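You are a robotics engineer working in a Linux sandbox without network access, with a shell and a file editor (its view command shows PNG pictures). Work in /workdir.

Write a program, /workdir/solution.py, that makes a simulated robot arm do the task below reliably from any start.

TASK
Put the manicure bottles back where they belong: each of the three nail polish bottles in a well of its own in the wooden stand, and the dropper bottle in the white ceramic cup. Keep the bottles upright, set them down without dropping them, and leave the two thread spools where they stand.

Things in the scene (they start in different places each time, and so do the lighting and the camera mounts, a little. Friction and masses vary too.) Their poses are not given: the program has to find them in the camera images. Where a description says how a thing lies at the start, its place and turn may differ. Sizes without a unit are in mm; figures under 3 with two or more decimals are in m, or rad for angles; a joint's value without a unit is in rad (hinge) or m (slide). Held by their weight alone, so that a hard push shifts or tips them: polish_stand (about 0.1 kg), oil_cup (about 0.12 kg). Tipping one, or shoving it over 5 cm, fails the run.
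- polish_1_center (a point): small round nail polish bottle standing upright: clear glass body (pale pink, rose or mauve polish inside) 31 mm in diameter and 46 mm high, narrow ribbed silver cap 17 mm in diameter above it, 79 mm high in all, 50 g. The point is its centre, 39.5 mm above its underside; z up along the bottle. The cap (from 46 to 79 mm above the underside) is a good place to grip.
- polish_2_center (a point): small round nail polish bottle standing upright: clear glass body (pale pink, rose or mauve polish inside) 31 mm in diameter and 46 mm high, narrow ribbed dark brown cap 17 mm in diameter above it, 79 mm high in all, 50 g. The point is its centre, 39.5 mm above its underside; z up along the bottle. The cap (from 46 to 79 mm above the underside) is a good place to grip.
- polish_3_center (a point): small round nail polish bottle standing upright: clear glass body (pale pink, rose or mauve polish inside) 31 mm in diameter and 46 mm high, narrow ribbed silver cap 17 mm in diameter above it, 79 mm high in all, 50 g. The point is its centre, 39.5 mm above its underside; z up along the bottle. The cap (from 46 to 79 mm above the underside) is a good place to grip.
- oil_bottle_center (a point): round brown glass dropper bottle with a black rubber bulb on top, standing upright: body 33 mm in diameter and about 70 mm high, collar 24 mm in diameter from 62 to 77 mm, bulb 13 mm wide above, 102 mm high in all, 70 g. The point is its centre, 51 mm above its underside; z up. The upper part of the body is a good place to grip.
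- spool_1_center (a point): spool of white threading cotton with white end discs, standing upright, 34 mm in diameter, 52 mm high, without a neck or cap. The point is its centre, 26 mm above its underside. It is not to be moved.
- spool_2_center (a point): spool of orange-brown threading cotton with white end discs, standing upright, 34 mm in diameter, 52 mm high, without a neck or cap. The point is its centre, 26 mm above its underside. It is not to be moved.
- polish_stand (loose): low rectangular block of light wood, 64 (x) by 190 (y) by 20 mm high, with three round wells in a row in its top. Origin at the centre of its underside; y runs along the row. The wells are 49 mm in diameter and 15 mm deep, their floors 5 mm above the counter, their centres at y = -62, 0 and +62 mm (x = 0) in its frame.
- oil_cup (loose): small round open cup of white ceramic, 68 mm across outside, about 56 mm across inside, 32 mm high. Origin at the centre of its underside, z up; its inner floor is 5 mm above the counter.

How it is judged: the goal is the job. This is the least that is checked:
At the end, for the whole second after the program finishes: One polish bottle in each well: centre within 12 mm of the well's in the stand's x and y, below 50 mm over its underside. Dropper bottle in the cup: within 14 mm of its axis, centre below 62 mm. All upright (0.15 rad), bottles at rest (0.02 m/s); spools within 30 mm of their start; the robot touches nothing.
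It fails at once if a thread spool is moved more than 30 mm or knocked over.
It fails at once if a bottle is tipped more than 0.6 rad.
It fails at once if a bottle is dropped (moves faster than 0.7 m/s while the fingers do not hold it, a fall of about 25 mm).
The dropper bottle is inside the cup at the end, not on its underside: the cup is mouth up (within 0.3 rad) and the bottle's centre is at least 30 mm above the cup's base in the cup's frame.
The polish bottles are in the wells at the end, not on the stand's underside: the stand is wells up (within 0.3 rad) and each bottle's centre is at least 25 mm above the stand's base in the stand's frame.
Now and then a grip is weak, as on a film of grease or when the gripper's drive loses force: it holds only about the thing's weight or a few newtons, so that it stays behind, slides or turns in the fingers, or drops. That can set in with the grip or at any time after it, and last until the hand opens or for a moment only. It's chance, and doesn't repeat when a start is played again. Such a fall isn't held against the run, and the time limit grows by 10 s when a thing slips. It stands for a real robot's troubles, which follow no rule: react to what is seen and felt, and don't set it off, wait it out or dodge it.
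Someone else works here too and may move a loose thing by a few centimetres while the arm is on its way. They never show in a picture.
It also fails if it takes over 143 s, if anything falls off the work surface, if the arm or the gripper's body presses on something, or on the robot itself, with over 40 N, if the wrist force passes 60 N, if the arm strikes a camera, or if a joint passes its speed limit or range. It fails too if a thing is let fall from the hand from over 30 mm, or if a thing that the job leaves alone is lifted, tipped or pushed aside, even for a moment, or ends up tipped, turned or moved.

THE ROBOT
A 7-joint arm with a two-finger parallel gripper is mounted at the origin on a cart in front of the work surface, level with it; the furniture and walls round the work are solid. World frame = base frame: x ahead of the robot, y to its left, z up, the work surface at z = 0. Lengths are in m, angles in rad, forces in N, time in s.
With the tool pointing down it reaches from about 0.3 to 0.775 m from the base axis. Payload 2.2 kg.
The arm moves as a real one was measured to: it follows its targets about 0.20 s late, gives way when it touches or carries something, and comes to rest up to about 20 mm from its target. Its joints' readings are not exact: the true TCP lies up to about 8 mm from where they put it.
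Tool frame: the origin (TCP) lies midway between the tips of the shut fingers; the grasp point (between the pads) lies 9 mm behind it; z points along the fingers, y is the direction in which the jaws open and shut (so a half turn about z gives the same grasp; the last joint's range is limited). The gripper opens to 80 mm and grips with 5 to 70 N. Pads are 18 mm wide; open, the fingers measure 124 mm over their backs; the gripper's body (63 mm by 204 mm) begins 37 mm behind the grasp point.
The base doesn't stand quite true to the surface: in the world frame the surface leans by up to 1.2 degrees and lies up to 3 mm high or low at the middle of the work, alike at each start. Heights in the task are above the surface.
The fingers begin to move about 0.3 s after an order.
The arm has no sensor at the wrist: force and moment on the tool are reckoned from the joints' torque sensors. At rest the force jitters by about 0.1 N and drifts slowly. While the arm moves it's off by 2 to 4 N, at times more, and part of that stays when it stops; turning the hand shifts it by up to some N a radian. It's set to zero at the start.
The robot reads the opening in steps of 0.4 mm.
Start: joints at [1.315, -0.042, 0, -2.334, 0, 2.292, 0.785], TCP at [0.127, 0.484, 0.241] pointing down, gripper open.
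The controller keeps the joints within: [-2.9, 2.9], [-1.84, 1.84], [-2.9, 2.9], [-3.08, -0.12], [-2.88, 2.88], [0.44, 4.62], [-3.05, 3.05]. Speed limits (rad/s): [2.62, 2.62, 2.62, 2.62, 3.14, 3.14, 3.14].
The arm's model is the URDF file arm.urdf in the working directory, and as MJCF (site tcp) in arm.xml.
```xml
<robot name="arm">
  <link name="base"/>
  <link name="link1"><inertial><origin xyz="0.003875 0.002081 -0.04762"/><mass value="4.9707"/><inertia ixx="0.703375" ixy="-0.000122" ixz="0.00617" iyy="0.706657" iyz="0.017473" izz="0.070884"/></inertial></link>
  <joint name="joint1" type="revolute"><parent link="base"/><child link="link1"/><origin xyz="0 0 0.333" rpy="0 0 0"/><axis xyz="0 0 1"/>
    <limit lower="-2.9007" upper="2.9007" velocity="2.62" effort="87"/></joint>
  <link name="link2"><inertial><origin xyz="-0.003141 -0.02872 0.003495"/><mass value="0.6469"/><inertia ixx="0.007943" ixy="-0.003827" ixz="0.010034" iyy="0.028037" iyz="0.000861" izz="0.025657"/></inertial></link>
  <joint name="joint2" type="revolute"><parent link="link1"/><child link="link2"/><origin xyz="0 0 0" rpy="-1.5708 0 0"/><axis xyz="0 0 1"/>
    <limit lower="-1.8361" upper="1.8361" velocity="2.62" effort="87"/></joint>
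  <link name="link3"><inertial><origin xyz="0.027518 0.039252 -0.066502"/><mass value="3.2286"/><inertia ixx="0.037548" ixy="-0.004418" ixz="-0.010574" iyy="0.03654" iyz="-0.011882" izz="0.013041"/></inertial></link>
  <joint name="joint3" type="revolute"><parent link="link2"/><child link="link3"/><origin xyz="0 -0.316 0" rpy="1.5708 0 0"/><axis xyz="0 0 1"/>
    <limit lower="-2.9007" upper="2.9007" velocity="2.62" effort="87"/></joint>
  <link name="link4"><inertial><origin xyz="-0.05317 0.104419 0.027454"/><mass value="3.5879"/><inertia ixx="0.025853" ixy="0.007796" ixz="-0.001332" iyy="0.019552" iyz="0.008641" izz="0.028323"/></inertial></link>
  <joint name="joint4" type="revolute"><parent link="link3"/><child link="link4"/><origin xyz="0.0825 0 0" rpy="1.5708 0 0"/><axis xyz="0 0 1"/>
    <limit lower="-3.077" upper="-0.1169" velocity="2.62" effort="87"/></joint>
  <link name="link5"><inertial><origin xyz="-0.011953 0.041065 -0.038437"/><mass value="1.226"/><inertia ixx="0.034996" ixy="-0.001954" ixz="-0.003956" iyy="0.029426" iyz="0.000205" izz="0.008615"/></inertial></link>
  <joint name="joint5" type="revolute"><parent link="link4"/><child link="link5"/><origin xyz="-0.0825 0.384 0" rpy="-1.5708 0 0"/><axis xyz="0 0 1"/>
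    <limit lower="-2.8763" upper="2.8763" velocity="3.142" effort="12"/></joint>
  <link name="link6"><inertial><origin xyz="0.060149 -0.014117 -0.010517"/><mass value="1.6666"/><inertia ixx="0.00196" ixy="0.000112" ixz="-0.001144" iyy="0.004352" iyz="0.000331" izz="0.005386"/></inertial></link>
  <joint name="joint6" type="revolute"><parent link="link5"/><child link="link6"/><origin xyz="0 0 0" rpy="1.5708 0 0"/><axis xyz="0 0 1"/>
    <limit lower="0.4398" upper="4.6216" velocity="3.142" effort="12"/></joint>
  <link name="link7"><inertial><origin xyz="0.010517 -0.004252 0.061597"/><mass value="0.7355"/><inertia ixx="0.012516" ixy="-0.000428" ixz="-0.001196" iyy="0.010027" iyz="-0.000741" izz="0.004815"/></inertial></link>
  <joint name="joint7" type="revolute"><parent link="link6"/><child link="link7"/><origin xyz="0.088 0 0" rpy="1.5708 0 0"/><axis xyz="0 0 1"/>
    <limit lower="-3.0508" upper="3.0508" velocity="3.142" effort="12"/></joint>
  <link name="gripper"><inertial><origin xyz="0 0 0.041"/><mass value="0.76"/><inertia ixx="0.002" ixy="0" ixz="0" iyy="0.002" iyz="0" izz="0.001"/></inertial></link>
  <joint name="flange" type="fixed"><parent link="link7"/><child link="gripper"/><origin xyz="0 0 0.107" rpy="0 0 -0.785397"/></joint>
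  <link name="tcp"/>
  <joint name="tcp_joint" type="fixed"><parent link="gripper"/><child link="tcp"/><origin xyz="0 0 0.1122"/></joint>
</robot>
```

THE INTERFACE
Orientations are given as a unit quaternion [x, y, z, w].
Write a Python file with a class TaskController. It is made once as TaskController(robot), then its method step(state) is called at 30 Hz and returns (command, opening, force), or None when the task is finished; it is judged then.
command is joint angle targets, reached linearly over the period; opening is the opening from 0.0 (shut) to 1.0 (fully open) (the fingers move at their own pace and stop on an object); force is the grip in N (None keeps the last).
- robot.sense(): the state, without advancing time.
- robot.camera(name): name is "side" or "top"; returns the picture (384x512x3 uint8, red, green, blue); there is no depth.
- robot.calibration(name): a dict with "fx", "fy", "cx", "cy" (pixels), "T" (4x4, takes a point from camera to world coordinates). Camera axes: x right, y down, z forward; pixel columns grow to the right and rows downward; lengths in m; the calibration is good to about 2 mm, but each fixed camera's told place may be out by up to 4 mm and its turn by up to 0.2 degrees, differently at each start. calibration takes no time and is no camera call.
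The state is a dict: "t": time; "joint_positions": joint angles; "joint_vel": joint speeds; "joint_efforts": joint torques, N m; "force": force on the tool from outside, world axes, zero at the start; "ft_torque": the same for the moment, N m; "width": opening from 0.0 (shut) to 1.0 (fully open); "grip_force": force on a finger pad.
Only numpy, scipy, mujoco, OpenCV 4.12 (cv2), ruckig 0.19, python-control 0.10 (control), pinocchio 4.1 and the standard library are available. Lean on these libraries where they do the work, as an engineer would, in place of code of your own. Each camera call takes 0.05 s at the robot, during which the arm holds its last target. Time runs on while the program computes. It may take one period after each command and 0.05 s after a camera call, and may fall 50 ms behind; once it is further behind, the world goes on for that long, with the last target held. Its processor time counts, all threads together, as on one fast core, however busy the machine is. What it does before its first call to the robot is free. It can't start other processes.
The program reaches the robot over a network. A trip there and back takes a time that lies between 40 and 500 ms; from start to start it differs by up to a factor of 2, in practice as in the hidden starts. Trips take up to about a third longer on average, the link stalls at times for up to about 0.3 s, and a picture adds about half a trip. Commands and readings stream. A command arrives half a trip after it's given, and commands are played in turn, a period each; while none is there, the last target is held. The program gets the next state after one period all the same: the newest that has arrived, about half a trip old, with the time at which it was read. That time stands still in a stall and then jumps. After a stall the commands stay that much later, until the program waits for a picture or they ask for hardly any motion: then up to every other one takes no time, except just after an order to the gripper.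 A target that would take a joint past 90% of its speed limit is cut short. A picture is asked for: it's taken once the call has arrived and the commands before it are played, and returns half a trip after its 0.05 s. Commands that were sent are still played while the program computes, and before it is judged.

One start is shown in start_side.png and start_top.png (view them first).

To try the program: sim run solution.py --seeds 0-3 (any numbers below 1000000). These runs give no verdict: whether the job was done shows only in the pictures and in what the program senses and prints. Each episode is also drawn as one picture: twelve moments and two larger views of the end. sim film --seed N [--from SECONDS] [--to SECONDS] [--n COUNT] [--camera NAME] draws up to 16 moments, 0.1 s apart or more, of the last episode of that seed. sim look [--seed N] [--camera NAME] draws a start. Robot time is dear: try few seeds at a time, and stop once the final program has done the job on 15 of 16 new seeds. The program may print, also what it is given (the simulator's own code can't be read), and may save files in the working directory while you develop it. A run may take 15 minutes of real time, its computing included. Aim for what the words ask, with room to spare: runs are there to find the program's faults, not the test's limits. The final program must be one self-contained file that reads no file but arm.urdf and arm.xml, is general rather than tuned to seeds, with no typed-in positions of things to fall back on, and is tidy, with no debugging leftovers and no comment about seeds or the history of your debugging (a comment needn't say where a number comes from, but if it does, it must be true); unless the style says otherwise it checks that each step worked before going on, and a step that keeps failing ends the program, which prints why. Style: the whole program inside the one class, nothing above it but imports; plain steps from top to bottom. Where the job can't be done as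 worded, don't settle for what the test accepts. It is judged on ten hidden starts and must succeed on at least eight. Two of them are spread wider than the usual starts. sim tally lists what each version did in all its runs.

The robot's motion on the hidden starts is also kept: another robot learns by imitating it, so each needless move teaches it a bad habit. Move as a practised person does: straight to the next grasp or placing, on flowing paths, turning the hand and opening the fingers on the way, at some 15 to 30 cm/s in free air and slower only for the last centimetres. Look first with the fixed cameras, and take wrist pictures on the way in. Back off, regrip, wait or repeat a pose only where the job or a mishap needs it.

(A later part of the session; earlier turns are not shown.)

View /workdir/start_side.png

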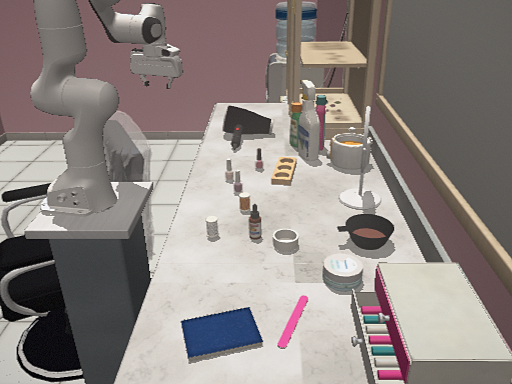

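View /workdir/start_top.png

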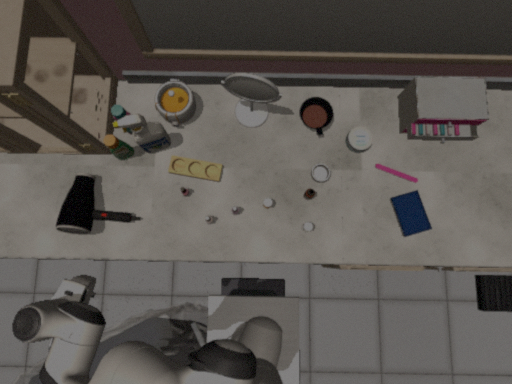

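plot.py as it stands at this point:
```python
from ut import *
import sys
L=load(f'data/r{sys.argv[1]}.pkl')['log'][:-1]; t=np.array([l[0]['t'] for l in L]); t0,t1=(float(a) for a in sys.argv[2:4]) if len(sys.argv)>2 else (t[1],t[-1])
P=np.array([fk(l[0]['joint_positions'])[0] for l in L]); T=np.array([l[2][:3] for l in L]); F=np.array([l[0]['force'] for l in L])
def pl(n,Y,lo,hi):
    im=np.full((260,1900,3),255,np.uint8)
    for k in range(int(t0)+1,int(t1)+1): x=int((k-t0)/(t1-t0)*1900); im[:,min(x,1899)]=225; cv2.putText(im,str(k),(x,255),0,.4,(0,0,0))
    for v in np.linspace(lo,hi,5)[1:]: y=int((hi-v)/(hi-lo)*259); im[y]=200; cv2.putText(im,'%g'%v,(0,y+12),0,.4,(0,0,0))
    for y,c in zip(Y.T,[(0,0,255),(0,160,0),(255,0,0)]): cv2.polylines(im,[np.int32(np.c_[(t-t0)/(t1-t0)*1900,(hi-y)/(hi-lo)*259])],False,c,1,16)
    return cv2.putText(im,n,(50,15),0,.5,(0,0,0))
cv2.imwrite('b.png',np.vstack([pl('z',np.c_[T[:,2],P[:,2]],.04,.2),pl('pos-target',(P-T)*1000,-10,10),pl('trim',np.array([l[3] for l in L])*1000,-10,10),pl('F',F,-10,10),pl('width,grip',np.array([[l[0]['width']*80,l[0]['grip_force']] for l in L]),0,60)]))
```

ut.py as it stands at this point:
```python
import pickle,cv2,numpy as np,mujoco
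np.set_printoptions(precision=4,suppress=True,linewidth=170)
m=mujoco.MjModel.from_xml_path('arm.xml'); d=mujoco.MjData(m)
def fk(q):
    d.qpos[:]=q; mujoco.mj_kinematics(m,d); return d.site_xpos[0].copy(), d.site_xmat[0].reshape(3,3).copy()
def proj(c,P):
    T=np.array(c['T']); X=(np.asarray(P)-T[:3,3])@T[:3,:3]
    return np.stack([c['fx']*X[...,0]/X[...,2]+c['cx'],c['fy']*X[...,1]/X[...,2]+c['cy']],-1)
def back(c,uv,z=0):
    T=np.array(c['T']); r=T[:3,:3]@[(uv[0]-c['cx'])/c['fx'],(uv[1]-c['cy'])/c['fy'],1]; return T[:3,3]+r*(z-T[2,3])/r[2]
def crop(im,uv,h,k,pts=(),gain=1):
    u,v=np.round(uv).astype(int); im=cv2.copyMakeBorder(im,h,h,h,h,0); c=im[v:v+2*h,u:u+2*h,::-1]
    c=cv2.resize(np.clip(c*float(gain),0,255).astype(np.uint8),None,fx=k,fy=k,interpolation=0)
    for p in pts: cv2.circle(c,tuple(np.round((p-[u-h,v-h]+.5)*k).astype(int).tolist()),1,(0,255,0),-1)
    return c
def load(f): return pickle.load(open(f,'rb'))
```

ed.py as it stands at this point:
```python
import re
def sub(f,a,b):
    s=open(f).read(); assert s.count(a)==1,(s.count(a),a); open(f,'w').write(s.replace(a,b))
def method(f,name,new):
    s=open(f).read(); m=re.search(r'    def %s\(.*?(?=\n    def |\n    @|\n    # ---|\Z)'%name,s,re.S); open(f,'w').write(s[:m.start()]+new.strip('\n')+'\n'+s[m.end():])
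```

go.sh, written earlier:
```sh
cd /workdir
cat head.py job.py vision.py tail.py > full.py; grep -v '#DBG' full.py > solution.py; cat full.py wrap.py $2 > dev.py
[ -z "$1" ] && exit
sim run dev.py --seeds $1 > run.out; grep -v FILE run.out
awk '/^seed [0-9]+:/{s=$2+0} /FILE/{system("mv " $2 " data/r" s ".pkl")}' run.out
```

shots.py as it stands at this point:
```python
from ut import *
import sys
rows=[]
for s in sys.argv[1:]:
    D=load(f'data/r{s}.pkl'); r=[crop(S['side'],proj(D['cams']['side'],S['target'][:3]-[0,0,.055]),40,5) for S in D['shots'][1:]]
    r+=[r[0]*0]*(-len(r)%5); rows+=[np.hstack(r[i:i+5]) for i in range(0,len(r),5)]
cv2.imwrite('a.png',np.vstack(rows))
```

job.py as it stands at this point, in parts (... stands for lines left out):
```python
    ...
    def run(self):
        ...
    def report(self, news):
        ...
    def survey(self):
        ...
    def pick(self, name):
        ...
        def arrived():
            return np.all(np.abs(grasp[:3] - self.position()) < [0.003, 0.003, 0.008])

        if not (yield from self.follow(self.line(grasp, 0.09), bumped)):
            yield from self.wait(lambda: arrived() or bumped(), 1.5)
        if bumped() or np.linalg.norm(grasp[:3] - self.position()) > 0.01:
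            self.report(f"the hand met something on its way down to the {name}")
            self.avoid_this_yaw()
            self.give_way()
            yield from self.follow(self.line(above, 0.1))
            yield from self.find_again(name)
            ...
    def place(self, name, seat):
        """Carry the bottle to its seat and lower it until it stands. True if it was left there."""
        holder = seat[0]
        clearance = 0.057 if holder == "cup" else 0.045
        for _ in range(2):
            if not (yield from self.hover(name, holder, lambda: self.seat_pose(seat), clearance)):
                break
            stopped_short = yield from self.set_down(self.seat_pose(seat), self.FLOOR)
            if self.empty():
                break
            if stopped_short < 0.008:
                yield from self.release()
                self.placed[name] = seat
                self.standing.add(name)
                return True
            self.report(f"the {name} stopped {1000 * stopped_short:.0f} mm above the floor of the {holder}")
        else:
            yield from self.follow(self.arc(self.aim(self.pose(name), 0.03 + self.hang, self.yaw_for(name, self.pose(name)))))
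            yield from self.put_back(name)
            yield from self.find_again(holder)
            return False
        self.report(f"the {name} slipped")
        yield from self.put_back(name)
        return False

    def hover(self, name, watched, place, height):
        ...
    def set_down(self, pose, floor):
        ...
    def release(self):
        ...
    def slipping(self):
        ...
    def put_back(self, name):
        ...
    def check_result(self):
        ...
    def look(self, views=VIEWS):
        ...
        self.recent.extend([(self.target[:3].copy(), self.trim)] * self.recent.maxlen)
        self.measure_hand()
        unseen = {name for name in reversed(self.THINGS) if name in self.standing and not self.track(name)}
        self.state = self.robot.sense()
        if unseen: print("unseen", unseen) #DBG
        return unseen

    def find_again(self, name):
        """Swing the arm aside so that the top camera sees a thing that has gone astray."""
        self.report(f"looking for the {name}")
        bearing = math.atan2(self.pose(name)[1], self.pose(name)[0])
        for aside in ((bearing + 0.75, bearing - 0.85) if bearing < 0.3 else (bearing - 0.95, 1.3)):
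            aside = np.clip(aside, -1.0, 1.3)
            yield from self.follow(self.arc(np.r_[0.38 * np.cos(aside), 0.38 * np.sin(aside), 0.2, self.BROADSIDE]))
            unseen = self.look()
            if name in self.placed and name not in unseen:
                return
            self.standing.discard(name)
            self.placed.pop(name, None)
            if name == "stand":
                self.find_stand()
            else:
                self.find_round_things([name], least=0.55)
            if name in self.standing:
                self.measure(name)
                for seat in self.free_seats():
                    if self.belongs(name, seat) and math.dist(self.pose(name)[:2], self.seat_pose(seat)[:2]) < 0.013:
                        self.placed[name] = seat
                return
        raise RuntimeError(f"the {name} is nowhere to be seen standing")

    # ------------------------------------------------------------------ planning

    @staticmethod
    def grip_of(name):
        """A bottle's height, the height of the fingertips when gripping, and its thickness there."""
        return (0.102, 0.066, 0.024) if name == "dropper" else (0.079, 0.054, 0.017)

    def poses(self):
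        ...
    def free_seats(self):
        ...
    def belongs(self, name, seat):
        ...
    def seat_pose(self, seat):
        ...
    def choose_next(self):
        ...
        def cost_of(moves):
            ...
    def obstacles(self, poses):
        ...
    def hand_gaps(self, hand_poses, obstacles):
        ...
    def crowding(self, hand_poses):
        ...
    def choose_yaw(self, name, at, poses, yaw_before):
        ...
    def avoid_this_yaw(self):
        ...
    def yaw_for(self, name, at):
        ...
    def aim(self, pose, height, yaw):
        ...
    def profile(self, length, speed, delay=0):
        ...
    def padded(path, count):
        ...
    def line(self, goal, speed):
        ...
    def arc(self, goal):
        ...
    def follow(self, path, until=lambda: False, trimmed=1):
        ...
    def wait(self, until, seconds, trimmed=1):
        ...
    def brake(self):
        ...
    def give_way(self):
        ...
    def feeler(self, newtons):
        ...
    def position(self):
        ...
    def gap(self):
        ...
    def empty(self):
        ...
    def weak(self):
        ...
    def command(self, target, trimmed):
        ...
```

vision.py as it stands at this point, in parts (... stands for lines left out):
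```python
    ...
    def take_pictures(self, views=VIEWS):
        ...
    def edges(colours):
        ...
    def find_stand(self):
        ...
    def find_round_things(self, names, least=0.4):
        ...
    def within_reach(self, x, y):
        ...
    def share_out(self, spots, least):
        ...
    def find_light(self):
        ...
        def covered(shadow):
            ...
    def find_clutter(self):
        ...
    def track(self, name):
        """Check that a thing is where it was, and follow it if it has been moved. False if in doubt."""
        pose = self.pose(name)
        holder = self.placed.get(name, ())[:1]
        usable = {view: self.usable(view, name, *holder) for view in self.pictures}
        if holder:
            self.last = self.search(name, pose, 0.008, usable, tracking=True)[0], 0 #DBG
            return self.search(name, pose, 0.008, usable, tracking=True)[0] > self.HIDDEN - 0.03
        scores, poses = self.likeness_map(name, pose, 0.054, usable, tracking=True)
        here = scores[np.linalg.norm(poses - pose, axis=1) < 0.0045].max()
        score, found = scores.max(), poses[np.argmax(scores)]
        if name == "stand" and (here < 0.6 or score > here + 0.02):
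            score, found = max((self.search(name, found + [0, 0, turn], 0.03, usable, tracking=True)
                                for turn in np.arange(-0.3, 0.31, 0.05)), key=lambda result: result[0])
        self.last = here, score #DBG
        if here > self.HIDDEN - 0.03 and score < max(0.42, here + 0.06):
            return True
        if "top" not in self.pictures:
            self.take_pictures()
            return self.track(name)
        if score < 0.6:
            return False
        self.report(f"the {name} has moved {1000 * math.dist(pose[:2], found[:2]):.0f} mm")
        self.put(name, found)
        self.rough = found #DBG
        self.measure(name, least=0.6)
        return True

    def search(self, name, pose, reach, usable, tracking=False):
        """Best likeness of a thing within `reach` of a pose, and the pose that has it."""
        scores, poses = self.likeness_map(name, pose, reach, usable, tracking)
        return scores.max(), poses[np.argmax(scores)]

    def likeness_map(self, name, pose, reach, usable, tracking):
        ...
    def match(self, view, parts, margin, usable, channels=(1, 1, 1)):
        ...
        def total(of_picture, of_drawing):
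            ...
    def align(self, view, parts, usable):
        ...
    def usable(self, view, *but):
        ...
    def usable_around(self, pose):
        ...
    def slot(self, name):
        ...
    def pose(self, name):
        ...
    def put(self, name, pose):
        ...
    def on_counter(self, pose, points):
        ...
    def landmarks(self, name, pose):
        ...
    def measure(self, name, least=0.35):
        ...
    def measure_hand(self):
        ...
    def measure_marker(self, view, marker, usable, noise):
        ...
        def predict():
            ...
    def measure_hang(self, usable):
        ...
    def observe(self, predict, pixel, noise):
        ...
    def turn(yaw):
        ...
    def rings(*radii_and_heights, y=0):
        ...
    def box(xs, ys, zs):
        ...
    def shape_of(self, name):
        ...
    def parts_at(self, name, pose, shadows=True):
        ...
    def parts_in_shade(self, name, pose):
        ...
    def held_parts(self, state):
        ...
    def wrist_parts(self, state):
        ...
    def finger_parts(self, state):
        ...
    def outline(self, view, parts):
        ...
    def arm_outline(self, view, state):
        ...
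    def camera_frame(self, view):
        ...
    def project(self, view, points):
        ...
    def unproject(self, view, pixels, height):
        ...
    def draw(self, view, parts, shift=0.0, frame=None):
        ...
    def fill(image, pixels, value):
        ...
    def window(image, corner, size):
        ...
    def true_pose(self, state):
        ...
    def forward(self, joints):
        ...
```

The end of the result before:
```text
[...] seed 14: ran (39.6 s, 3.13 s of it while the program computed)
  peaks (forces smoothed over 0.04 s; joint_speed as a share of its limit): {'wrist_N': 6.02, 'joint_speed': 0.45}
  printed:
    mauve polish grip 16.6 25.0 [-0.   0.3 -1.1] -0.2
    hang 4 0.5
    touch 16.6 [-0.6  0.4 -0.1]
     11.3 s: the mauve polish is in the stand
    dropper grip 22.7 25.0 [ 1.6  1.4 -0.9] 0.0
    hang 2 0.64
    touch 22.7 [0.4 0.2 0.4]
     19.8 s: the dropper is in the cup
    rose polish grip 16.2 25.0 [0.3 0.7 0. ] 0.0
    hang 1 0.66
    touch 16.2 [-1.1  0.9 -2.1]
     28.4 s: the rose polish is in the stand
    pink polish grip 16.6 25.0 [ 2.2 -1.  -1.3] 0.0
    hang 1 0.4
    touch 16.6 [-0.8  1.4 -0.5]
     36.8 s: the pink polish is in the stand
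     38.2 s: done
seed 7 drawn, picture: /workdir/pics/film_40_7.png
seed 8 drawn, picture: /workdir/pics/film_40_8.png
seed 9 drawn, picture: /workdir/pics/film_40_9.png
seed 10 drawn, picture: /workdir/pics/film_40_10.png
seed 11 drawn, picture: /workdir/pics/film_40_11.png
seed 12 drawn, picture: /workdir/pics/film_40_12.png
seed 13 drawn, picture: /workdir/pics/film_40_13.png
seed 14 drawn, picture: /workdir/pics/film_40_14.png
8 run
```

```bash
cd /workdir; cat > ends.py <<'E'
import cv2,numpy as np,sys
T=[]
for f in sys.argv[1:]:
    im=cv2.imread(f)[675:]; t=np.hstack([im[130:290,150:450],im[160:320,830:1010]]); t=cv2.resize(t,None,fx=2,fy=2,interpolation=cv2.INTER_CUBIC); T.append(cv2.putText(t,f.split('_')[-1][:-4],(5,310),0,.8,(0,0,255),2))
T+=[T[0]*0]*(len(T)%2); cv2.imwrite('a.png',np.vstack([np.hstack(T[i:i+2]) for i in range(0,len(T),2)]))
E
python ends.py pics/film_40_*.png pics/film_32_4.png pics/film_31_5.png; python plot.py 12 3 34; cat > weak.py <<'E'
from ut import *
import sys
for s in sys.argv[1:]:
    L=load(f'data/r{s}.pkl')['log'][:-1]; on=0; ev=[]
    for l in L:
        st,o=l[:2]
        if o[1]>0: on=0
        elif st['grip_force']>22: on=1
        elif on and st['grip_force']<20: ev.append((round(st['t'],2),round(float(st['grip_force']),1)))
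    print(s,ev[::3])
E
python weak.py 3 4 5 6 7 8 9 10 11 12 13 14
```

View /workdir/a.png

View /workdir/b.png

```text
3 []
4 []
5 []
6 [(24.17, 18.8), (24.27, 17.2), (24.35, 17.2), (24.47, 17.2), (24.57, 17.2), (24.64, 17.2), (24.76, 17.2), (24.87, 17.2), (24.97, 17.2), (25.07, 17.2), (25.17, 17.2), (25.25, 17.2), (25.36, 17.2), (25.47, 17.2), (25.54, 17.2), (25.64, 17.2), (25.77, 17.2), (25.85, 17.2), (26.27, 17.2), (26.36, 17.2), (26.47, 17.2), (26.57, 17.2), (26.64, 17.2), (26.77, 17.2), (26.87, 17.2), (26.97, 17.2), (27.07, 17.2), (27.17, 17.2), (27.25, 17.2)]
7 []
8 []
9 []
10 []
11 []
12 [(15.53, 4.9), (15.62, 3.2)]
13 [(16.66, 17.6), (16.76, 16.8), (16.86, 16.8), (16.95, 16.8), (17.06, 16.8), (17.16, 16.8), (17.25, 16.8), (17.36, 16.8), (17.45, 16.8), (17.56, 16.8), (17.65, 16.8), (17.76, 16.8), (17.86, 16.8), (18.33, 16.8), (18.43, 16.8), (18.54, 16.8), (18.64, 16.8), (18.74, 16.8), (18.84, 16.8), (18.94, 16.8), (19.04, 16.8), (19.14, 16.8), (19.23, 16.8), (19.33, 16.8), (19.44, 16.8), (19.52, 16.8), (19.64, 16.9)]
14 []
```

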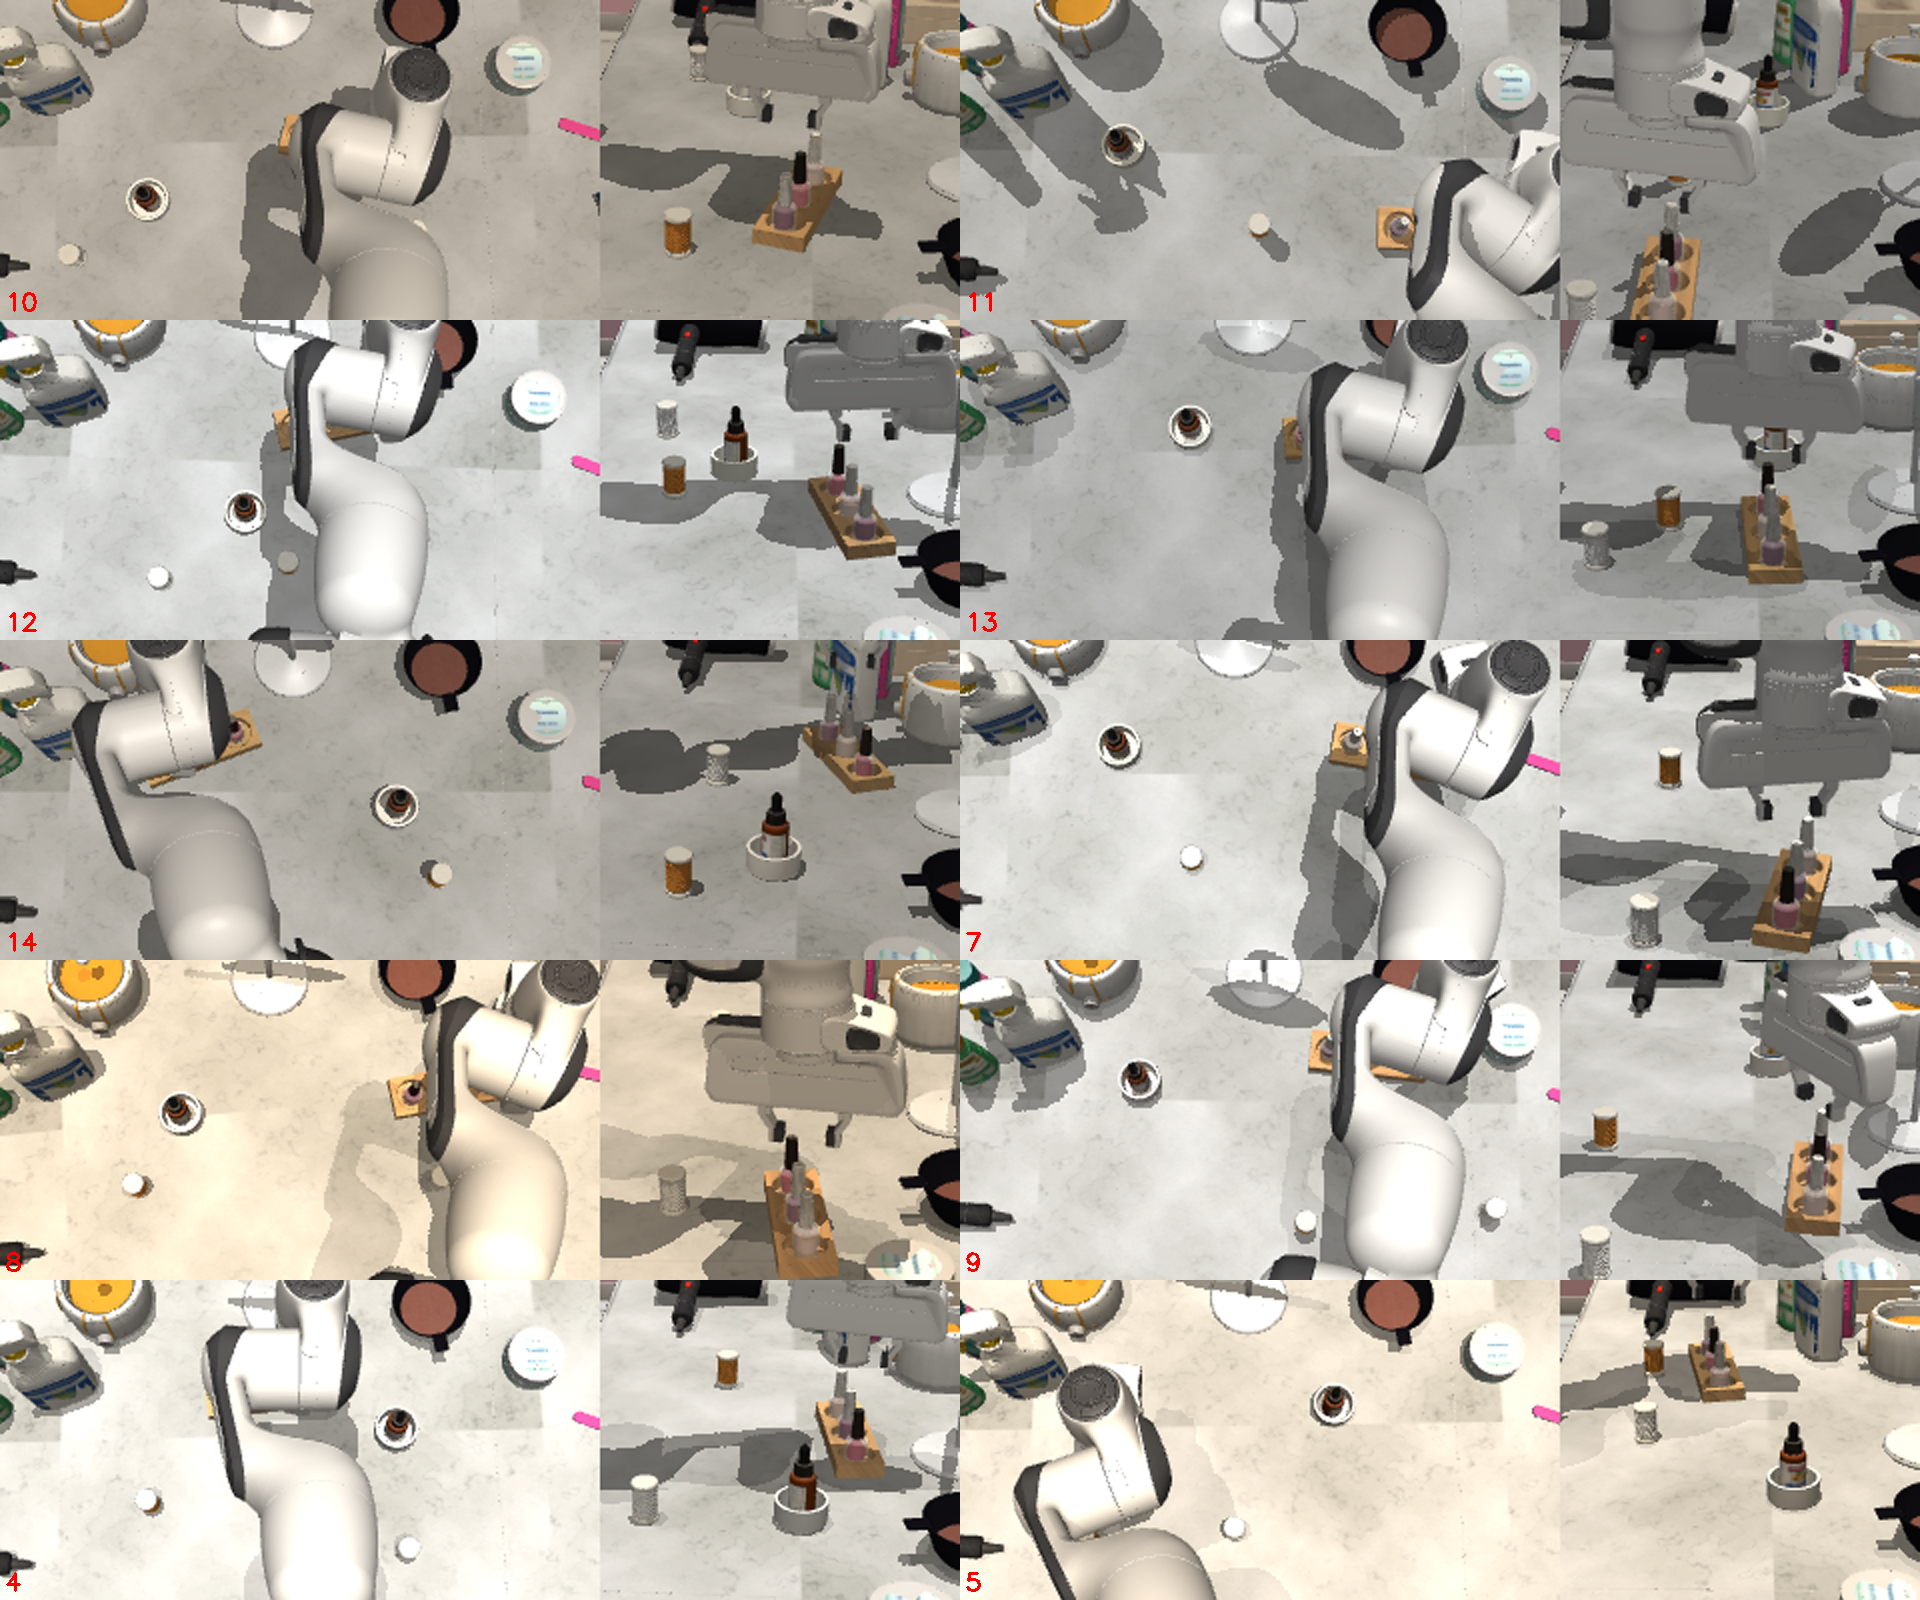

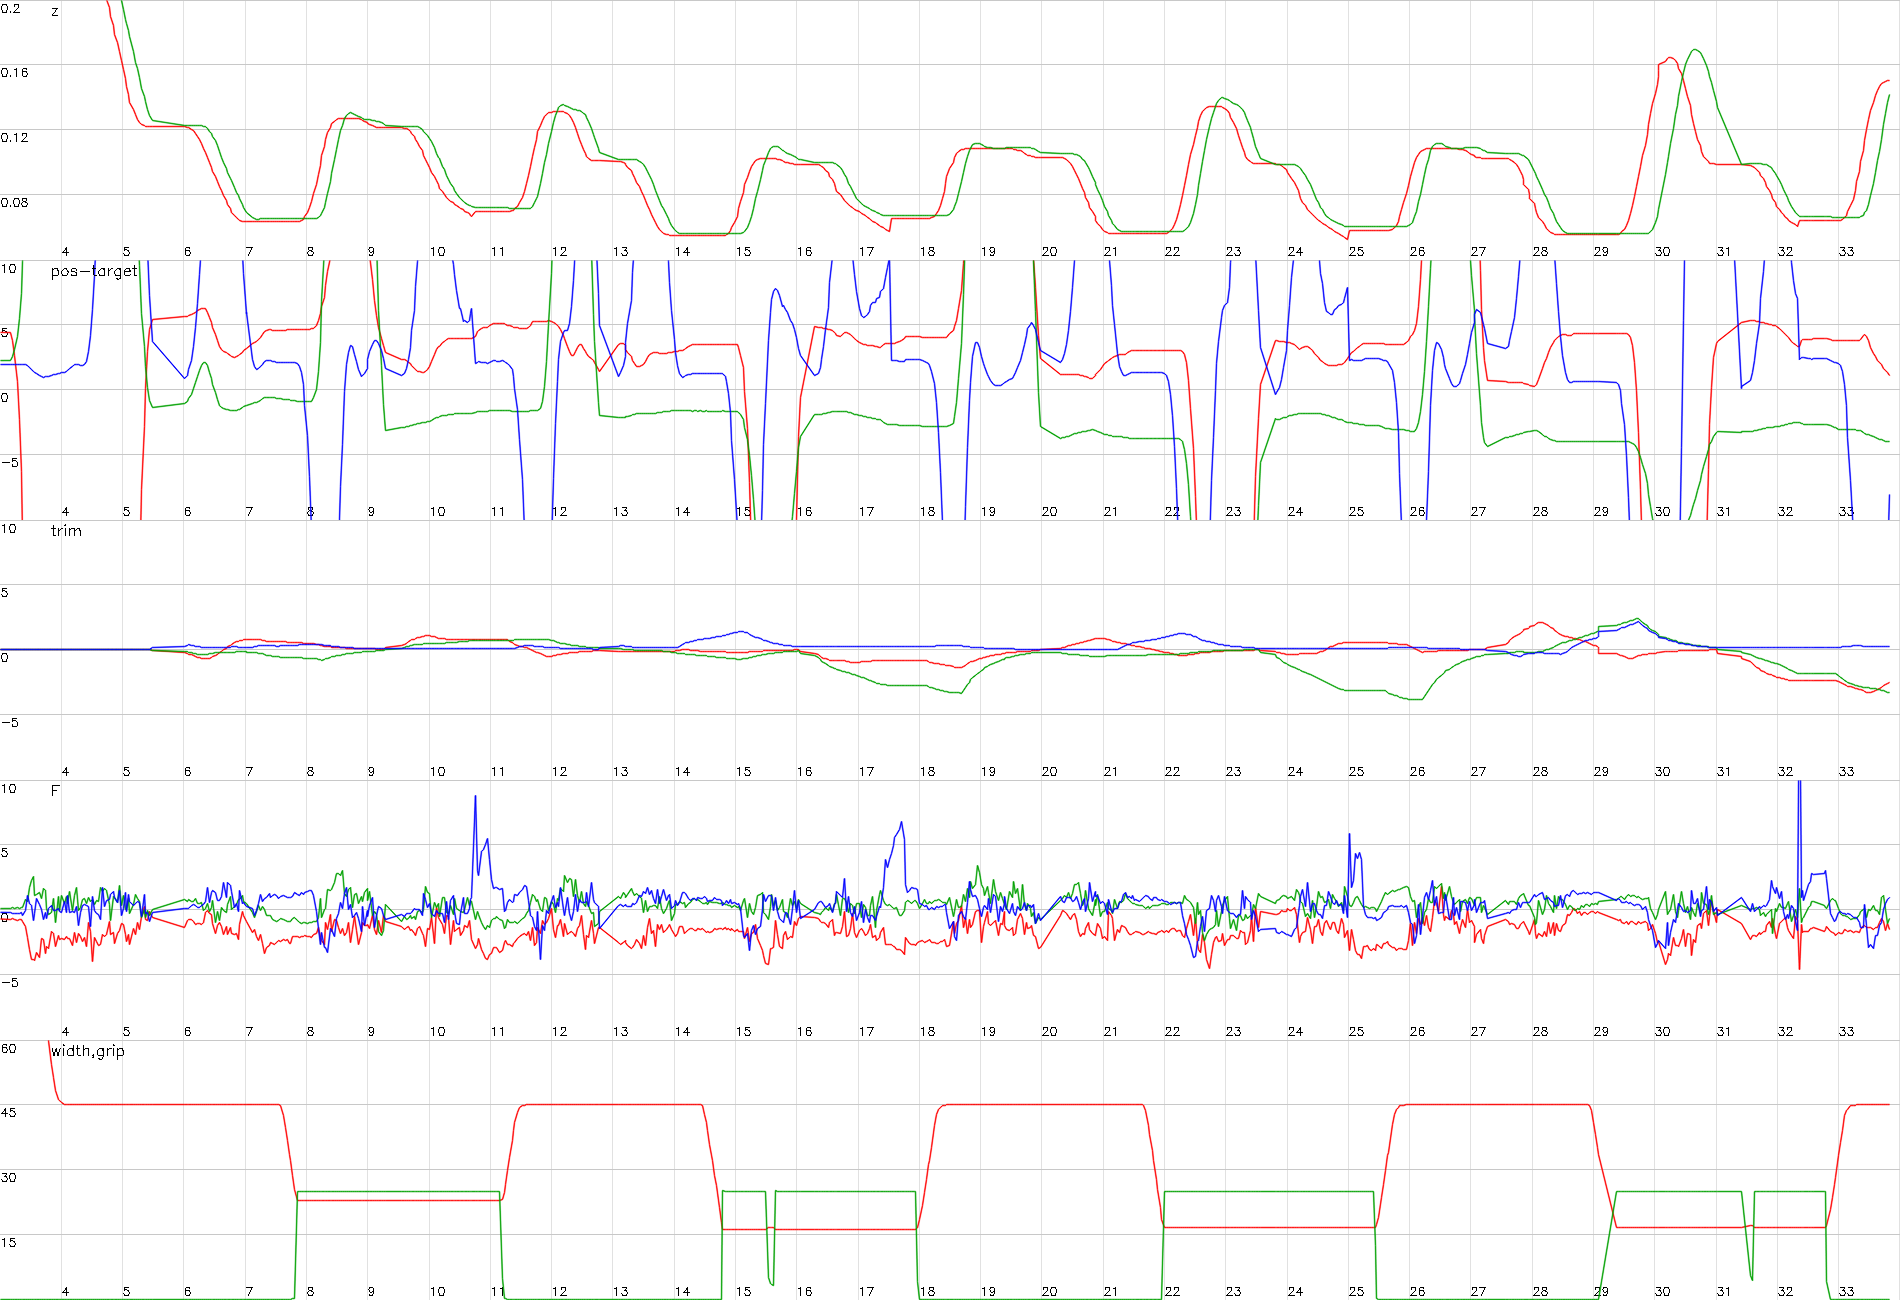

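```bash
cd /workdir; python - <<'E'
from ed import *
f='job.py'
sub(f,'(0.079, 0.054, 0.017)','(0.079, 0.053, 0.017)')
sub(f,'stopped_short < 0.008','stopped_short < 0.0095')
method(f,'find_again','''
    def find_again(self, name):
        """Swing the arm aside so that the top camera sees a thing that has gone astray."""
        self.report(f"looking for the {name}")
        pose = self.pose(name)
        bearing = math.atan2(pose[1], pose[0])
        for aside in (bearing + 0.75, bearing - 0.85) if bearing < 0.3 else (bearing - 0.95, 1.3):
            x, y, _ = self.turn(np.clip(aside, -1.0, 1.3)) @ [0.38, 0, 0]
            yield from self.follow(self.arc(np.array([x, y, 0.2, self.BROADSIDE])))
            self.standing.discard(name)
            self.placed.pop(name, None)
            self.look()
            if self.find_in_seat(name):
                return
            if name == "stand":
                self.find_stand()
            else:
                self.find_round_things([name], least=0.55)
            if name in self.standing:
                self.measure(name)
                return
        raise RuntimeError(f"the {name} is nowhere to be seen standing; it may have fallen over")
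''')
f='vision.py'
sub(f,'''        pose = self.pose(name)
        holder = self.placed.get(name, ())[:1]
        usable = {view: self.usable(view, name, *holder) for view in self.pictures}
        if holder:
            self.last = self.search(name, pose, 0.008, usable, tracking=True)[0], 0 #DBG
            return self.search(name, pose, 0.008, usable, tracking=True)[0] > self.HIDDEN - 0.03
''','''        if name in self.placed:
            self.last = self.likeness_in_seat(name), 0 #DBG
            return self.likeness_in_seat(name) > self.HIDDEN - 0.06
        pose = self.pose(name)
        usable = {view: self.usable(view, name) for view in self.pictures}
''')
sub(f,'''    def search(''','''    def find_in_seat(self, name):
        """Whether a bottle is plainly seen standing in a free seat of its kind; if so it counts as placed."""
        for seat in self.free_seats():
            if self.belongs(name, seat):
                self.placed[name] = seat
                if self.likeness_in_seat(name) > 0.45:
                    self.standing.add(name)
                    return True
                del self.placed[name]
        return False

    def likeness_in_seat(self, name):
        usable = {view: self.usable(view, name, self.placed[name][0]) for view in self.pictures}
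        return self.search(name, self.pose(name), 0.01, usable, tracking=True)[0]

    def search(''')
E
cat > inj1.py <<'E'

Dev = TaskController
class TaskController(Dev):
    n=0; k=0; hi=0
    def place(s,name,seat):
        s.n+=1; s.k=0
        if s.n==3: s.hi=2
        if seat[0]=='cup' and s.n>3: s.x[s.slot('cup')]+=[.015,-.022,0]; print('INJ cup')
        elif s.n>=5 and not hasattr(s,'d1'): s.d1=1; s.x[s.slot('stand')]+=[-.02,.015,.1]; print('INJ stand')
        return (yield from super().place(name,seat))
    def set_down(s,pose,floor):
        if s.hi and floor: s.hi-=1; print('INJ rim'); pose=pose+[.016,0,0]
        return (yield from super().set_down(pose,floor))
    def step(s,st):
        s.k+=1
        if s.held and s.n==1 and s.k>5: st=dict(st,grip_force=3.)
        if s.held and s.n==2 and s.k<32: st=dict(st,grip_force=25. if s.k<20 else 0.,width=.21 if s.k<20 else .0)
        if s.held and s.n==2 and s.k>=32: st=dict(st,width=0.)
        o=super().step(st)
        if o and s.n==1 and not s.held and o[1]==0 and st['width']<.5: o=(o[0],.36,o[2])
        if o and s.held and s.n==2: o=(o[0],.36,o[2])
        return o
E
cat > inj2.py <<'E'

Dev = TaskController
class TaskController(Dev):
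    n=0; k=0
    def place(s,name,seat):
        s.n+=1; s.k=0; s.goal=s.seat_pose(seat)
        return (yield from super().place(name,seat))
    def step(s,st):
        if s.held and s.k and st['grip_force']<1: st=dict(st,width=0.)
        o=super().step(st)
        if o and s.held and (s.k or (s.n==1 and math.dist(s.target[:2],s.goal[:2])<.006) or (s.n==3 and math.dist(s.target[:2],s.pose(s.held)[:2])>.004)):
            if not s.k: print('INJ drop',st['t'])
            s.k=1; o=(o[0],.5,o[2])
        return o
E
bash go.sh 15-16 inj1.py; bash go.sh 17-19 inj2.py
```

```text
seed 15: ran (68.88 s, 4.54 s of it while the program computed)
  peaks (forces smoothed over 0.04 s; joint_speed as a share of its limit): {'wrist_N': 10.6, 'joint_speed': 0.49}
  printed:
    mauve polish grip 16.6 24.9 [-0.1  0.2 -0.4] -0.2
      8.2 s: the mauve polish slipped
    touch 16.6 [ 1.8  0.9 -0.2]
    mauve polish grip 16.6 24.9 [ 1.4  0.9 -0.7] -0.2
     14.5 s: the mauve polish slipped
    mauve polish grip 16.6 25.0 [ 1.4  1.6 -1. ] -0.2
    hang 4 0.52
    INJ rim
    touch 16.6 [-1.4  0.5 13.4]
     21.2 s: the mauve polish stopped 13 mm above the floor of the stand
    hang 1 0.57
    INJ rim
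    touch 16.6 [-1.2 -0.1 13. ]
     23.1 s: the mauve polish stopped 13 mm above the floor of the stand
    touch 16.6 [ 0.7  2.  -3.3]
     27.0 s: looking for the stand
    mauve polish grip 16.6 25.0 [ 0.1 -0.9 -0.3] 0.0
    hang 1 0.52
    touch 16.6 [-0.3  0.2  1.4]
     37.7 s: the mauve polish is in the stand
    rose polish grip 16.2 25.0 [ 1.7 -0.1 -0.8] 0.0
    INJ stand
    hang 3 0.72
     45.0 s: the stand has moved 24 mm
    hang 2 0.74
    touch 16.2 [-0.2 -1.2  0.6]
     48.0 s: the rose polish is in the stand
    dropper grip 22.7 24.9 [ 2.3  0.6 -1. ] 0.0
    INJ cup
    hang 1 0.64
     54.1 s: the cup has moved 32 mm
    hang 1 0.68
    touch 22.7 [ 1.3 -0.1  0.4]
     57.3 s: the dropper is in the cup
    pink polish grip 16.6 25.0 [ 1.1 -1.1 -1.1] 0.0
    hang 3 0.4
    touch 17.0 [ -1.1   0.8 -10.3]
     66.0 s: the pink polish is in the stand
     67.5 s: done
seed 16: ran (67.75 s, 4.58 s of it while the program computed)
  peaks (forces smoothed over 0.04 s; joint_speed as a share of its limit): {'wrist_N': 9.52, 'joint_speed': 0.41}; upsets: ['polish_1 was moved 20 mm at 3.8 s']
  printed:
      5.0 s: the pink polish has moved 22 mm
    pink polish grip 16.6 25.0 [ 0.2  0.2 -0.8] -1.1
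      9.1 s: the pink polish slipped
    touch 16.6 [ 0.2  0.1 -0.2]
    dropper grip 22.7 25.0 [ 0.1  0.  -0.7] -0.5
     15.8 s: the dropper slipped
    dropper grip 22.7 25.0 [ 0.6  0.7 -1.5] -0.5
     19.9 s: the dropper slipped
    touch 13.1 [-0.1  0.2 11.5]
    dropper grip 22.7 17.2 [ 1.1  1.  -1.3] -0.5
    INJ cup
    hang 1 0.73
    unseen {'cup'}
     27.4 s: looking for the cup
    hang -1 0.67
    hang 1 0.75
    INJ rim
    touch 22.7 [-0.9  0.6 26.7]
     33.2 s: the dropper stopped 27 mm above the floor of the cup
    hang 1 0.72
    INJ rim
    touch 22.7 [-0.7  1.2  0.1]
     36.3 s: the dropper is in the cup
    unseen {'dropper'}
    mauve polish grip 16.6 25.1 [ 0.4  0.5 -0.1] 0.0
    INJ stand
    hang 1 0.51
     44.9 s: the stand has moved 24 mm
    hang 1 0.58
    unseen {'dropper'}
    touch 16.6 [-0.3 -0.1 -2.3]
     48.4 s: the mauve polish is in the stand
    unseen {'dropper'}
    pink polish grip 16.6 25.1 [ 1.5  1.5 -1.4] -0.2
    hang 2 0.37
    unseen {'dropper'}
    touch 16.6 [-0.5 -0.3 -0.6]
     55.6 s: the pink polish is in the stand
    unseen {'dropper'}
    rose polish grip 16.6 23.3 [ 0.2  0.4 -0.5] -0.2
    hang 2 0.75
    unseen {'dropper'}
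    touch 16.2 [-1.2  1.1 -1. ]
     65.0 s: the rose polish is in the stand
     66.4 s: done
seed 15 drawn, picture: /workdir/pics/film_42_15.png
seed 16 drawn, picture: /workdir/pics/film_42_16.png
2 run
seed 17: ran (17.28 s, 3.18 s of it while the program computed)
  peaks (forces smoothed over 0.04 s; joint_speed as a share of its limit): {'wrist_N': 2.27, 'joint_speed': 0.39}
  printed:
    mauve polish grip 16.6 25.1 [-0.  -0.1 -0.1] -0.2
    INJ drop 9.0667
    hang 1 0.75
    touch 0.0 [-1.5  0.7 36.9]
      9.6 s: the mauve polish slipped
      9.7 s: looking for the mauve polish
    Stopped: the mauve polish is nowhere to be seen standing; it may have fallen over
seed 18: ran (18.67 s, 3.98 s of it while the program computed)
  peaks (forces smoothed over 0.04 s; joint_speed as a share of its limit): {'wrist_N': 2.05, 'joint_speed': 0.46}; upsets: ['polish_1 was moved 35 mm at 4.7 s']
  printed:
      5.6 s: the pink polish has moved 32 mm
    pink polish grip 16.6 24.8 [-0.1  0.1  0. ] 0.0
    INJ drop 9.875
    hang 1 0.67
    touch 0.0 [-0.5  0.1 38.5]
     10.5 s: the pink polish slipped
     10.5 s: looking for the pink polish
    Stopped: the pink polish is nowhere to be seen standing; it may have fallen over
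seed 19: ran (35.38 s, 4.66 s of it while the program computed)
  peaks (forces smoothed over 0.04 s; joint_speed as a share of its limit): {'wrist_N': 4.87, 'joint_speed': 0.45}
  printed:
    pink polish grip 16.6 25.0 [ 0.3  0.3 -0.7] -0.2
    INJ drop 10.425
    hang 0 0.55
    touch 0.0 [ 0.7  0.9 36.9]
     10.9 s: the pink polish slipped
     11.0 s: looking for the pink polish
    mauve polish grip 16.6 25.0 [-0.9 -0.4 -0.7] 0.0
    hang 2 0.55
    touch 16.6 [-0.1  1.2  1.2]
     22.2 s: the mauve polish is in the stand
    rose polish grip 16.2 25.0 [ 2.2 -1.8 -2. ] 0.0
    INJ drop 26.7917
     27.7 s: the rose polish slipped
    unseen {'rose polish'}
     29.3 s: looking for the rose polish
    Stopped: the rose polish is nowhere to be seen standing; it may have fallen over
seed 17 drawn, picture: /workdir/pics/film_45_17.png
seed 18 drawn, picture: /workdir/pics/film_45_18.png
seed 19 drawn, picture: /workdir/pics/film_45_19.png
3 run
```

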